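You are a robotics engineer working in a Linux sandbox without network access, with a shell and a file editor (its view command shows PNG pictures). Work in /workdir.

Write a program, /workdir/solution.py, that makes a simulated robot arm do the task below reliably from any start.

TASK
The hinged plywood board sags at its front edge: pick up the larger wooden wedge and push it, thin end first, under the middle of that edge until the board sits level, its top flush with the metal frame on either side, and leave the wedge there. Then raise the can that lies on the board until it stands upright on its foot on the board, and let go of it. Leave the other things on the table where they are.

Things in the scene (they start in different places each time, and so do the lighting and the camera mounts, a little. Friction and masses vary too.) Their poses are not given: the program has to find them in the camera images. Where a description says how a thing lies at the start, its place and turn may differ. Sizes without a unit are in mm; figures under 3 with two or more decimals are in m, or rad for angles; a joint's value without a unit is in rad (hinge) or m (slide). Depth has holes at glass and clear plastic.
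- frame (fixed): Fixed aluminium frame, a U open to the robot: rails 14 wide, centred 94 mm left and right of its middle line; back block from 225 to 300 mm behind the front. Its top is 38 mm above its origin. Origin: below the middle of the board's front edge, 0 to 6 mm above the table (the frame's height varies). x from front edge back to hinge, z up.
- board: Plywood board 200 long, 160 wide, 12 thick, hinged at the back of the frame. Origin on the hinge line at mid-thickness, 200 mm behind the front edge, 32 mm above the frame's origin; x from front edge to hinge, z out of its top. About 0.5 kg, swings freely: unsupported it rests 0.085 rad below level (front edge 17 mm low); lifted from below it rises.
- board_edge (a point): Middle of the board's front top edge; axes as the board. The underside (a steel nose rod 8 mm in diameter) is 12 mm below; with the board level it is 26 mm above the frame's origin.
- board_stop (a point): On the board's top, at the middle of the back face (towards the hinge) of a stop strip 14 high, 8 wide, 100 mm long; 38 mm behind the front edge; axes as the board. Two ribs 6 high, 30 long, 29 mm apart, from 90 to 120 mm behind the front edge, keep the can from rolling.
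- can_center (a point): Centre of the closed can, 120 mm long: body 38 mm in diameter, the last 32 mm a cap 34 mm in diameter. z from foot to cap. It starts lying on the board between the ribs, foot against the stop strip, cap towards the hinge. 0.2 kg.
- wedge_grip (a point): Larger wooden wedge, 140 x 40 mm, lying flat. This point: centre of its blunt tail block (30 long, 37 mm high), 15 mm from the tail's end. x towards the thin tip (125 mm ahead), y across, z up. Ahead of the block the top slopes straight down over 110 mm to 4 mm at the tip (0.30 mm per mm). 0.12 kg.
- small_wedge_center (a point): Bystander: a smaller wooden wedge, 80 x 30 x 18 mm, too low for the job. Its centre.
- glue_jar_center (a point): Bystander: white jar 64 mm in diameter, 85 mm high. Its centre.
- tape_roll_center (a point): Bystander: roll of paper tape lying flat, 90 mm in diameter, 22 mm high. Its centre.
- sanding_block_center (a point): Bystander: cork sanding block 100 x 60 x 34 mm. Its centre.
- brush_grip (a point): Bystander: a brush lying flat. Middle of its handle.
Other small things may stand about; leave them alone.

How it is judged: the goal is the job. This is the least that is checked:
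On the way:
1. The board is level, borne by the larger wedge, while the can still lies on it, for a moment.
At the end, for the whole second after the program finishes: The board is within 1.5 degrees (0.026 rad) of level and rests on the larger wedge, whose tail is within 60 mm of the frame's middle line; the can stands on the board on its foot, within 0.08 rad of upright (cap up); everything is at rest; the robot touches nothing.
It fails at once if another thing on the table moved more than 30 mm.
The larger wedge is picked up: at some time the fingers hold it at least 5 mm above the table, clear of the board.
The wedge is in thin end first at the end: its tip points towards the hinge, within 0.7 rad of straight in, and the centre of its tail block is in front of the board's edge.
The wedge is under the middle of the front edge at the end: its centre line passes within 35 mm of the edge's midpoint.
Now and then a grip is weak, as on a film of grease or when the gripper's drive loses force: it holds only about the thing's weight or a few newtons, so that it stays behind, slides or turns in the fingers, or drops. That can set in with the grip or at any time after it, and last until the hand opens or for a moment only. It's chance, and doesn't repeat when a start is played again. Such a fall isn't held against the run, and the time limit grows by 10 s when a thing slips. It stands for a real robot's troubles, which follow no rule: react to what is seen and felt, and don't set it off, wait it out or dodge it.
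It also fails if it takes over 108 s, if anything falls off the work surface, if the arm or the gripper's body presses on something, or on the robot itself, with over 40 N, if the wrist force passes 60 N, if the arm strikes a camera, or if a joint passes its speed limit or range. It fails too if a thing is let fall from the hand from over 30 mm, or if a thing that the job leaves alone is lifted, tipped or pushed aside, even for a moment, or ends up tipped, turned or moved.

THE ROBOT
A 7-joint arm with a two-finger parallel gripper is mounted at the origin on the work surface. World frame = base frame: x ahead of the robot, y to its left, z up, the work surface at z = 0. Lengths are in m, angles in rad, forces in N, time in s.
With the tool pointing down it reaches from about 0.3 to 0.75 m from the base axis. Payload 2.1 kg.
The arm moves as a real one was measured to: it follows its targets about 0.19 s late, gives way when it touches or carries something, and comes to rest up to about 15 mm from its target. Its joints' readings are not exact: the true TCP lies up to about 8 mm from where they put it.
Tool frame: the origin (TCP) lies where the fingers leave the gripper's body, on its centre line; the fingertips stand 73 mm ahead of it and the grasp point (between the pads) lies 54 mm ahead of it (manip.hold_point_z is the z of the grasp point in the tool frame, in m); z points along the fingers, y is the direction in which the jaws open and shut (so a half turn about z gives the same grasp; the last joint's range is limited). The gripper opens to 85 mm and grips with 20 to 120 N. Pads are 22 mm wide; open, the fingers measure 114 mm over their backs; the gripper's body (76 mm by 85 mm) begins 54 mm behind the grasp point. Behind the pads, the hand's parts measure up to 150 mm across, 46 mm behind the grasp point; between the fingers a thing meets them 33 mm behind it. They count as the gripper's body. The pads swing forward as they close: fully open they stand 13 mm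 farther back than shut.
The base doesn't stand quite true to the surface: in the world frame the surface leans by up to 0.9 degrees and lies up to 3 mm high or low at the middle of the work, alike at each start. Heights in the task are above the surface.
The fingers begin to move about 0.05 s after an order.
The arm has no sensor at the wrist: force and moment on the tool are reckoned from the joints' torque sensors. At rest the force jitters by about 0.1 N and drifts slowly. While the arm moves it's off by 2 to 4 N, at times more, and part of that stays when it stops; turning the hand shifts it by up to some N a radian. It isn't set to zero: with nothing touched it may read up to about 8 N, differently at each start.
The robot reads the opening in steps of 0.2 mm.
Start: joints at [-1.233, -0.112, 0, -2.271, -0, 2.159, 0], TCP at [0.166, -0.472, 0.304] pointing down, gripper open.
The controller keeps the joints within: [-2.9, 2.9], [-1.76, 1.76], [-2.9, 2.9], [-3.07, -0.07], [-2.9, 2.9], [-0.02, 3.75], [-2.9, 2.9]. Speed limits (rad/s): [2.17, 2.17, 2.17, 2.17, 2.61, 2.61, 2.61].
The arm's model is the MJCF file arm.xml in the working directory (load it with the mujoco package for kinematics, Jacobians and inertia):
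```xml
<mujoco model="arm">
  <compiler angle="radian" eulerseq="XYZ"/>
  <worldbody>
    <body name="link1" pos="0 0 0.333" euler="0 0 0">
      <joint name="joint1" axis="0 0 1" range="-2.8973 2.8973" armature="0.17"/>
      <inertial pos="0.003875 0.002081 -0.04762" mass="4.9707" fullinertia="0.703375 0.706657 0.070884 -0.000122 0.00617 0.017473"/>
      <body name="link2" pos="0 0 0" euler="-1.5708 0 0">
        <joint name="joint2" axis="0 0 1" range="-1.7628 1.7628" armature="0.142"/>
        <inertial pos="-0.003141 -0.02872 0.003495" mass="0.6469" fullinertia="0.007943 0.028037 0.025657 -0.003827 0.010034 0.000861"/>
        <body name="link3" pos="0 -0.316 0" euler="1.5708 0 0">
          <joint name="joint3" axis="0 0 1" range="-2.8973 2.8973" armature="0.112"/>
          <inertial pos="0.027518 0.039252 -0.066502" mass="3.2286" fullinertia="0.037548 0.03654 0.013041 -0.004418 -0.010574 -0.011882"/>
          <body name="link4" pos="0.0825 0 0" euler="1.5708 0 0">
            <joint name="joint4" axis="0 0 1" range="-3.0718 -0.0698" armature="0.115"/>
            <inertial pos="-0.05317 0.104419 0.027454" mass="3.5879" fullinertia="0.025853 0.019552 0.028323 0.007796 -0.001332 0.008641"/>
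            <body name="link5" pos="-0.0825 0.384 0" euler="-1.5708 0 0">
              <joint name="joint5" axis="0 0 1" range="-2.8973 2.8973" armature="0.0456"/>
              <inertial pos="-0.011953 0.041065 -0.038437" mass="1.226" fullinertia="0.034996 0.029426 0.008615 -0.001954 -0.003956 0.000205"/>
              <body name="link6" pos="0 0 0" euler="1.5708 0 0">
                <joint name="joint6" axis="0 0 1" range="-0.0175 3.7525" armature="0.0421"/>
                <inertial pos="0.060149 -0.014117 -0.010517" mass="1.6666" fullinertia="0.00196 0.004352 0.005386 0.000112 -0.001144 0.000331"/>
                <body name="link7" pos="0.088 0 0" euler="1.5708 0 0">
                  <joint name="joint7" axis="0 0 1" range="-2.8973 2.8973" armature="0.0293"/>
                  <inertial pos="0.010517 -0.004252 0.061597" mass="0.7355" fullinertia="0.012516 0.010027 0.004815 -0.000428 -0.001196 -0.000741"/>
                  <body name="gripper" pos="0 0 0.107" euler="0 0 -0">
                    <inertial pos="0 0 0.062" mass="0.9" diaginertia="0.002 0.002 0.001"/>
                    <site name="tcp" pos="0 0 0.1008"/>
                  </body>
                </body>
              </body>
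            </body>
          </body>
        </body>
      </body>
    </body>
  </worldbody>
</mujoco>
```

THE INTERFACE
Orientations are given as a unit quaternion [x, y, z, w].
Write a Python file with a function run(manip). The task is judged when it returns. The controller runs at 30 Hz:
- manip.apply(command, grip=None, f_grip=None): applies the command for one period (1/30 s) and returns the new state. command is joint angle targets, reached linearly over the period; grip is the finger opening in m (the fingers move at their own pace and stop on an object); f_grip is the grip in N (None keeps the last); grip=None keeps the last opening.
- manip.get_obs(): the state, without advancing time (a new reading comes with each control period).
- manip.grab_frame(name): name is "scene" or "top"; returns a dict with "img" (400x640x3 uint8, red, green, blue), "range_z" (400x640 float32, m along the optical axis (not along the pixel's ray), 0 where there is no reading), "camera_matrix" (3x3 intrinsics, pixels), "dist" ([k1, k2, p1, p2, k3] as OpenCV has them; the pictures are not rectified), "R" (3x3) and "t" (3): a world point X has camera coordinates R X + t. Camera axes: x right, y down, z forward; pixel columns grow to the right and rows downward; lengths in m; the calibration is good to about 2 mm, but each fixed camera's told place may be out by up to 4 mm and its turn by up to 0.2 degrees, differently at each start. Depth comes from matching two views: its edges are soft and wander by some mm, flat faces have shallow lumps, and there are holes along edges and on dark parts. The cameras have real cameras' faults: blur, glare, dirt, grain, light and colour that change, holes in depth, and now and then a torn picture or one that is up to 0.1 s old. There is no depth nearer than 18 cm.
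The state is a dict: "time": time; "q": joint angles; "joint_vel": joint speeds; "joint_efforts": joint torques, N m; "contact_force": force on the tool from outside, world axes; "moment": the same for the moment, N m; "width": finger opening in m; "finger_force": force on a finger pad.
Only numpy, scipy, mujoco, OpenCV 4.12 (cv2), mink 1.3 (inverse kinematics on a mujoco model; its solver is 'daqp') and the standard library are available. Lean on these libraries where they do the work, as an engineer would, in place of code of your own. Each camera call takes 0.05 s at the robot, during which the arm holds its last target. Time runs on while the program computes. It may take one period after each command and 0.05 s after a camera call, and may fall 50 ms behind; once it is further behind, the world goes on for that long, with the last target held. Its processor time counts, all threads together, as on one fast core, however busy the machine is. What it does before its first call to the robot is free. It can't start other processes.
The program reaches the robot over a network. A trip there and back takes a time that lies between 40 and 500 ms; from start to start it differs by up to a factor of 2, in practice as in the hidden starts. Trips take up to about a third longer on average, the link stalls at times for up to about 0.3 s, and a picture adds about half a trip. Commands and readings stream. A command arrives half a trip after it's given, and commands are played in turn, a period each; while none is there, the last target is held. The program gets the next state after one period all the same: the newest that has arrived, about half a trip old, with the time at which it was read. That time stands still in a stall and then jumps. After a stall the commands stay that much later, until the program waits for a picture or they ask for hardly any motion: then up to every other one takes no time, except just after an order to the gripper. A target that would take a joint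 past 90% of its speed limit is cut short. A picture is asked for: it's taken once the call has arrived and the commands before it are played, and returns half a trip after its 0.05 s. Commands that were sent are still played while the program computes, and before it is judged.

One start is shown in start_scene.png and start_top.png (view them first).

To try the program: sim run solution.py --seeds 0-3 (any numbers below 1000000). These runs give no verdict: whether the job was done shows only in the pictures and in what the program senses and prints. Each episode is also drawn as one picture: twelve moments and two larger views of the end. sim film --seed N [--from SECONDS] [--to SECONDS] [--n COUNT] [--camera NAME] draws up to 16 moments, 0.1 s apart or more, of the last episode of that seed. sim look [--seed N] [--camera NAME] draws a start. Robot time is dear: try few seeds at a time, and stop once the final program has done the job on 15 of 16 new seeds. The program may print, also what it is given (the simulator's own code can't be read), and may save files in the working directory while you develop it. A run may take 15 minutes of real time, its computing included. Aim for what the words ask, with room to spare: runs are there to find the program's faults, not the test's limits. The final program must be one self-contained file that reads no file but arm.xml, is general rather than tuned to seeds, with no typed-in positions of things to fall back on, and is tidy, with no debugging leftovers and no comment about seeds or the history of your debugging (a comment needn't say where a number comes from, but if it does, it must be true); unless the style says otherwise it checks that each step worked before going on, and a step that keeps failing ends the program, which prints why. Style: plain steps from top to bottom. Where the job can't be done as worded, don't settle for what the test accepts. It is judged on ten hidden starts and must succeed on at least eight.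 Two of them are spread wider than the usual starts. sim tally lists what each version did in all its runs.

View /workdir/start_scene.png

View /workdir/start_top.png

```bash
cd /workdir; ls -la; sim --help; sim run --help; sim film --help; sim look --help; nproc; python -c "import matplotlib"
```

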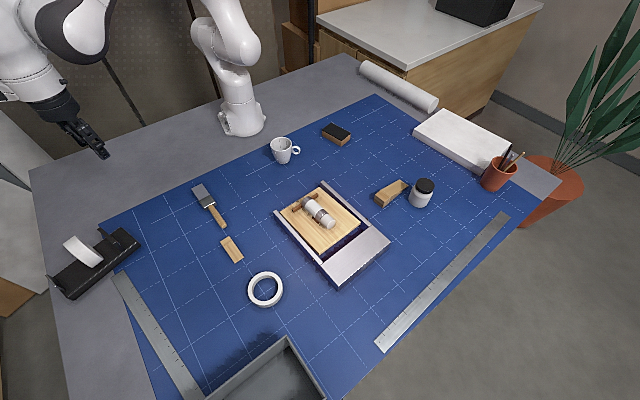

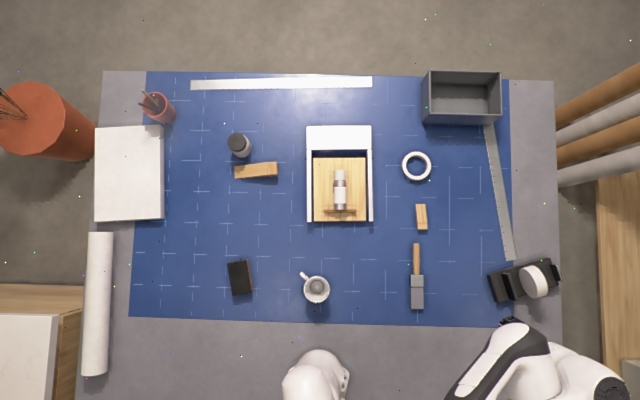

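```text
total 668
drwxr-xr-x  3 agent agent   4096 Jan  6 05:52 .
drwxr-xr-x 23 root  root    4096 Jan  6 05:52 ..
-rw-r--r--  1 agent agent   2532 Jan  1  1970 arm.xml
drwxr-xr-x  2 agent agent   4096 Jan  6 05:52 pics
-rw-r--r--  1 agent agent 425722 Jan  1  1970 start_scene.png
-rw-r--r--  1 agent agent 239188 Jan  1  1970 start_top.png
usage: sim [-h] {run,look,film,tally} ...

positional arguments:
  {run,look,film,tally}

options:
  -h, --help            show this help message and exit
usage: sim run [-h] [--seeds SEEDS] [--film] program

positional arguments:
  program

options:
  -h, --help     show this help message and exit
  --seeds SEEDS
  --film
usage: sim film [-h] [--seed SEED] [--from START] [--to STOP] [--n N]
                [--camera CAMERA]

options:
  -h, --help       show this help message and exit
  --seed SEED
  --from START
  --to STOP
  --n N
  --camera CAMERA
usage: sim look [-h] [--seed SEED] [--camera CAMERA]

options:
  -h, --help       show this help message and exit
  --seed SEED
  --camera CAMERA
4
Traceback (most recent call last):
  File "<string>", line 1, in <module>
    import matplotlib
ModuleNotFoundError: No module named 'matplotlib'
```

```bash
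cd /workdir; mkdir -p data; cat > rec.py <<'E'
import numpy as np, pickle, os, time
def run(manip):
    o=manip.get_obs()
    fr=[]
    for i in range(4):
        for n in("top","scene"):
            f=manip.grab_frame(n); f['name']=n; fr.append(f)
    o2=manip.get_obs()
    print(o,o2['time'],manip.hold_point_z,[a for a in dir(manip) if a[0]!='_'])
    pickle.dump(fr,open('data/s%d.pkl'%int(time.time()*1000%1e9),'wb'))
    print(fr[0]['camera_matrix'],fr[0]['dist'],-fr[0]['R'].T@fr[0]['t'],fr[1]['camera_matrix'],fr[1]['dist'],-fr[1]['R'].T@fr[1]['t'])
E
time sim run rec.py --seeds 0-7; ls data pics
```

```text
seed 0: ran (3.95 s)
  peaks (forces smoothed over 0.04 s; joint_speed as a share of its limit): {'wrist_N': 0.1, 'joint_speed': 0.0}
  printed:
    {'time': 0.0, 'q': array([-1.23299916e+00, -1.11796527e-01,  4.43601826e-05, -2.27004439e+00,
           -8.94854826e-08,  2.15931175e+00,  6.90049128e-06]), 'joint_vel': array([-0.00168318, -0.00068258, -0.00123271,  0.00012666,  0.00092661,
            0.00226134,  0.00022933]), 'joint_efforts': array([ -0.96566891, -26.87365442,  -1.04575219,  23.45984497,
             0.33326024,   2.76383294,   0.03941341]), 'contact_force': array([ 1.63560392,  1.18051685, -1.8521371 ]), 'moment': array([ 0.18627088, -0.19009541,  0.04248733]), 'finger_force': 0.0, 'width': 0.085459} 2.525 0.0539 ['MotionError', 'apply', 'get_obs', 'grab_frame', 'hold_point_z']
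    [[390.11   0.   318.37]
     [  0.   389.63 201.48]
     [  0.     0.     1.  ]] [-5.351e-02  6.217e-02  3.000e-05  8.800e-04 -2.040e-02] [ 0.38852279 -0.01634144  1.22712024] [[275.22222222   0.         319.5       ]
     [  0.         275.22222222 199.5       ]
     [  0.           0.           1.        ]] [-0.0033  0.0014  0.      0.      0.    ] [ 0.91175805 -0.31961474  0.75697921]
seed 1: ran (3.76 s)
  peaks (forces smoothed over 0.04 s; joint_speed as a share of its limit): {'wrist_N': 0.1, 'joint_speed': 0.0}
  printed:
    {'time': 0.0, 'q': array([-1.23299480e+00, -1.11792529e-01,  3.82757633e-05, -2.27004874e+00,
            1.14297357e-06,  2.15932329e+00, -1.72305318e-06]), 'joint_vel': array([-1.43598441e-03, -5.48022371e-05,  1.99238418e-03,  1.58903642e-03,
            1.13880367e-03,  9.78218668e-04,  7.13627577e-04]), 'joint_efforts': array([  0.68772197, -26.2626135 ,   0.59703799,  22.01857688,
             0.63265727,   2.21087795,  -0.05324949]), 'contact_force': array([-0.36656073, -2.52509452, -0.51536319]), 'moment': array([-0.01850922, -0.00113848, -0.04015272]), 'finger_force': 0.0, 'width': 0.085459} 2.375 0.0539 ['MotionError', 'apply', 'get_obs', 'grab_frame', 'hold_point_z']
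    [[390.11   0.   318.37]
     [  0.   389.63 201.48]
     [  0.     0.     1.  ]] [-5.351e-02  6.217e-02  3.000e-05  8.800e-04 -2.040e-02] [ 0.3736085  -0.0066656   1.24990634] [[275.22222222   0.         319.5       ]
     [  0.         275.22222222 199.5       ]
     [  0.           0.           1.        ]] [-0.0033  0.0014  0.      0.      0.    ] [ 0.91349619 -0.34138476  0.72037398]
seed 2: ran (4.44 s)
  peaks (forces smoothed over 0.04 s; joint_speed as a share of its limit): {'wrist_N': 0.1, 'joint_speed': 0.0}
  printed:
    {'time': 0.0, 'q': array([-1.23298892e+00, -1.11792379e-01,  4.10817891e-05, -2.27004480e+00,
           -3.60373161e-06,  2.15932679e+00,  1.18454307e-06]), 'joint_vel': array([ 0.00106099,  0.00061965,  0.00118029, -0.0011057 ,  0.00093013,
            0.00011569,  0.0001911 ]), 'joint_efforts': array([ 1.01822485e-01, -2.68147882e+01,  1.11478604e-02,  2.32842973e+01,
            4.52480313e-01,  2.59906841e+00, -3.71407244e-02]), 'contact_force': array([-0.13984082,  0.18856215, -1.96194463]), 'moment': array([ 0.03288752, -0.14358299, -0.02108439]), 'finger_force': 0.0, 'width': 0.085459} 3.0333 0.0539 ['MotionError', 'apply', 'get_obs', 'grab_frame', 'hold_point_z']
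    [[390.11   0.   318.37]
     [  0.   389.63 201.48]
     [  0.     0.     1.  ]] [-5.351e-02  6.217e-02  3.000e-05  8.800e-04 -2.040e-02] [0.38330077 0.0112268  1.25304256] [[275.22222222   0.         319.5       ]
     [  0.         275.22222222 199.5       ]
     [  0.           0.           1.        ]] [-0.0033  0.0014  0.      0.      0.    ] [ 0.93164335 -0.31499262  0.74465638]
seed 3: ran (4.1 s)
  peaks (forces smoothed over 0.04 s; joint_speed as a share of its limit): {'wrist_N': 0.1, 'joint_speed': 0.0}
  printed:
    {'time': 0.0, 'q': array([-1.23299315e+00, -1.11793164e-01,  3.67241738e-05, -2.27004530e+00,
            7.01494273e-06,  2.15932099e+00,  2.56028223e-06]), 'joint_vel': array([ 1.78616681e-04,  9.53273271e-04, -1.66331752e-04, -7.12117178e-04,
            1.11157936e-04, -1.33343444e-03, -2.93471784e-05]), 'joint_efforts': array([ -0.60109813, -24.83395484,  -0.71275175,  21.58274557,
             0.50743449,   2.27874714,   0.03820842]), 'contact_force': array([0.98275211, 0.92315319, 1.90261765]), 'moment': array([-0.02078641, -0.08074183,  0.03667574]), 'finger_force': 0.0, 'width': 0.085459} 2.7083 0.0539 ['MotionError', 'apply', 'get_obs', 'grab_frame', 'hold_point_z']
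    [[390.11   0.   318.37]
     [  0.   389.63 201.48]
     [  0.     0.     1.  ]] [-5.351e-02  6.217e-02  3.000e-05  8.800e-04 -2.040e-02] [ 0.39656968 -0.00570373  1.25420019] [[275.22222222   0.         319.5       ]
     [  0.         275.22222222 199.5       ]
     [  0.           0.           1.        ]] [-0.0033  0.0014  0.      0.      0.    ] [ 0.93022206 -0.33089181  0.74569472]
seed 4: ran (4.12 s)
  peaks (forces smoothed over 0.04 s; joint_speed as a share of its limit): {'wrist_N': 0.1, 'joint_speed': 0.0}
  printed:
    {'time': 0.0, 'q': array([-1.23299377e+00, -1.11792345e-01,  3.98497871e-05, -2.27004180e+00,
            2.05306774e-06,  2.15932069e+00, -6.90740699e-06]), 'joint_vel': array([-4.81510603e-04, -7.33156592e-04, -6.08791091e-04,  5.25335334e-04,
            7.59481587e-04, -6.43515225e-04, -3.37300481e-05]), 'joint_efforts': array([  1.7198909 , -26.14488138,   1.56873848,  22.62858573,
             1.27435523,   2.48230312,   0.15076616]), 'contact_force': array([-3.49725599, -1.13587542, -0.57309116]), 'moment': array([-0.17648946,  0.49336056,  0.18982048]), 'finger_force': 0.0, 'width': 0.085459} 2.7167 0.0539 ['MotionError', 'apply', 'get_obs', 'grab_frame', 'hold_point_z']
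    [[390.11   0.   318.37]
     [  0.   389.63 201.48]
     [  0.     0.     1.  ]] [-5.351e-02  6.217e-02  3.000e-05  8.800e-04 -2.040e-02] [ 0.37427639 -0.01950446  1.25408589] [[275.22222222   0.         319.5       ]
     [  0.         275.22222222 199.5       ]
     [  0.           0.           1.        ]] [-0.0033  0.0014  0.      0.      0.    ] [ 0.92799677 -0.30519033  0.74379474]
seed 5: ran (3.85 s)
  peaks (forces smoothed over 0.04 s; joint_speed as a share of its limit): {'wrist_N': 0.1, 'joint_speed': 0.0}
  printed:
    {'time': 0.0, 'q': array([-1.23299283e+00, -1.11796971e-01,  3.87153449e-05, -2.27005195e+00,
            2.88186561e-06,  2.15931521e+00, -8.22882503e-06]), 'joint_vel': array([-0.00082189, -0.00148093,  0.0006813 ,  0.00010031,  0.00085627,
           -0.0024369 , -0.00101381]), 'joint_efforts': array([  0.53192046, -25.87639425,   0.39183563,  22.04175853,
             0.88878358,   2.05387629,  -0.03894763]), 'contact_force': array([-0.54649536, -1.09139098, -0.50868038]), 'moment': array([-0.42038087,  0.22956147, -0.0289688 ]), 'finger_force': 0.0, 'width': 0.085459} 2.475 0.0539 ['MotionError', 'apply', 'get_obs', 'grab_frame', 'hold_point_z']
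    [[390.11   0.   318.37]
     [  0.   389.63 201.48]
     [  0.     0.     1.  ]] [-5.351e-02  6.217e-02  3.000e-05  8.800e-04 -2.040e-02] [0.38247839 0.00588413 1.24128643] [[275.22222222   0.         319.5       ]
     [  0.         275.22222222 199.5       ]
     [  0.           0.           1.        ]] [-0.0033  0.0014  0.      0.      0.    ] [ 0.91706587 -0.33300055  0.7435734 ]
seed 6: ran (3.73 s)
  peaks (forces smoothed over 0.04 s; joint_speed as a share of its limit): {'wrist_N': 0.1, 'joint_speed': 0.0}
  printed:
    {'time': 0.0, 'q': array([-1.23299955e+00, -1.11797688e-01,  3.85577604e-05, -2.27004717e+00,
           -5.05365012e-06,  2.15932604e+00, -6.80147581e-07]), 'joint_vel': array([ 0.00011867, -0.00086549, -0.00037217,  0.00065037,  0.00045521,
           -0.00074679,  0.00012635]), 'joint_efforts': array([-1.08887473e-02, -2.59807748e+01, -1.13613381e-01,  2.31326084e+01,
            2.24589658e-01,  2.94067697e+00, -3.98152107e-01]), 'contact_force': array([0.19434888, 2.19402241, 0.08193404]), 'moment': array([ 0.33577148, -0.01235258, -0.37846272]), 'finger_force': 0.0, 'width': 0.085459} 2.3333 0.0539 ['MotionError', 'apply', 'get_obs', 'grab_frame', 'hold_point_z']
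    [[390.11   0.   318.37]
     [  0.   389.63 201.48]
     [  0.     0.     1.  ]] [-5.351e-02  6.217e-02  3.000e-05  8.800e-04 -2.040e-02] [ 0.41053367 -0.02061806  1.24195341] [[275.22222222   0.         319.5       ]
     [  0.         275.22222222 199.5       ]
     [  0.           0.           1.        ]] [-0.0033  0.0014  0.      0.      0.    ] [ 0.91291233 -0.32705273  0.74975192]
seed 7: ran (5.0 s)
  peaks (forces smoothed over 0.04 s; joint_speed as a share of its limit): {'wrist_N': 0.1, 'joint_speed': 0.0}
  printed:
    {'time': 0.0, 'q': array([-1.23299795e+00, -1.11792196e-01,  3.76281636e-05, -2.27005363e+00,
            2.08823834e-06,  2.15931662e+00, -9.09477286e-07]), 'joint_vel': array([ 8.37551752e-05,  1.65887131e-04,  1.55447212e-03, -8.42121235e-04,
            7.34073815e-04,  3.56424631e-04, -6.66749270e-04]), 'joint_efforts': array([  0.09828485, -25.85343312,  -0.03782639,  21.84615908,
             0.53644889,   2.08038789,  -0.07401054]), 'contact_force': array([ 0.58396405, -1.42408979, -0.07581472]), 'moment': array([-0.16967819, -0.05693411, -0.0505227 ]), 'finger_force': 0.0, 'width': 0.085459} 3.575 0.0539 ['MotionError', 'apply', 'get_obs', 'grab_frame', 'hold_point_z']
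    [[390.11   0.   318.37]
     [  0.   389.63 201.48]
     [  0.     0.     1.  ]] [-5.351e-02  6.217e-02  3.000e-05  8.800e-04 -2.040e-02] [ 0.37082166 -0.0149326   1.23336712] [[275.22222222   0.         319.5       ]
     [  0.         275.22222222 199.5       ]
     [  0.           0.           1.        ]] [-0.0033  0.0014  0.      0.      0.    ] [ 0.90634548 -0.33821123  0.71911247]
8 run
data:
s214797651.pkl
s214799961.pkl
s214801615.pkl
s214802424.pkl
s214841760.pkl
s214844540.pkl
s214847520.pkl
s214849042.pkl

pics:

real	1m35.416s
user	0m0.151s
sys	0m0.028s
```

```bash
cd /workdir; cat > viz.py <<'E'
import pickle,glob,numpy as np,cv2
def cloud(f):
    h,w=f['range_z'].shape
    u,v=np.meshgrid(np.arange(w),np.arange(h))
    n=cv2.undistortPoints(np.stack([u,v],-1).reshape(-1,1,2).astype(np.float32),f['camera_matrix'],np.array(f['dist'])).reshape(h,w,2)
    z=f['range_z']
    P=np.dstack([n*z[...,None],z])
    return (P-f['t'])@f['R'], z>0
if __name__=='__main__':
  T=[];S=[];D=[];DS=[]
  for fn in sorted(glob.glob('data/s*.pkl')):
    fr=pickle.load(open(fn,'rb'))
    T.append(fr[0]['img'][...,::-1]);S.append(fr[1]['img'][...,::-1])
    for f,L in((fr[0],D),(fr[1],DS)):
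        P,ok=cloud(f)
        d=cv2.applyColorMap(np.clip((P[...,2]+.02)/.11*255,0,255).astype(np.uint8),cv2.COLORMAP_TURBO);d[~ok]=0
        L.append(d)
  g=lambda L:np.vstack([np.hstack(L[i:i+2]) for i in range(0,8,2)])
  cv2.imwrite('T.png',g(T));cv2.imwrite('S.png',g(S))
  z=lambda a,b:cv2.resize(a[b],None,fx=3,fy=3,interpolation=cv2.INTER_CUBIC)
  a=np.s_[90:310,180:480];b=np.s_[110:330,170:470]
  cv2.imwrite('D.png',np.vstack([np.hstack([z(T[0],a),z(D[0],a)]),np.hstack([z(S[0],b),z(DS[0],b)])]))
E
python viz.py
```

View /workdir/T.png

View /workdir/S.png

View /workdir/D.png

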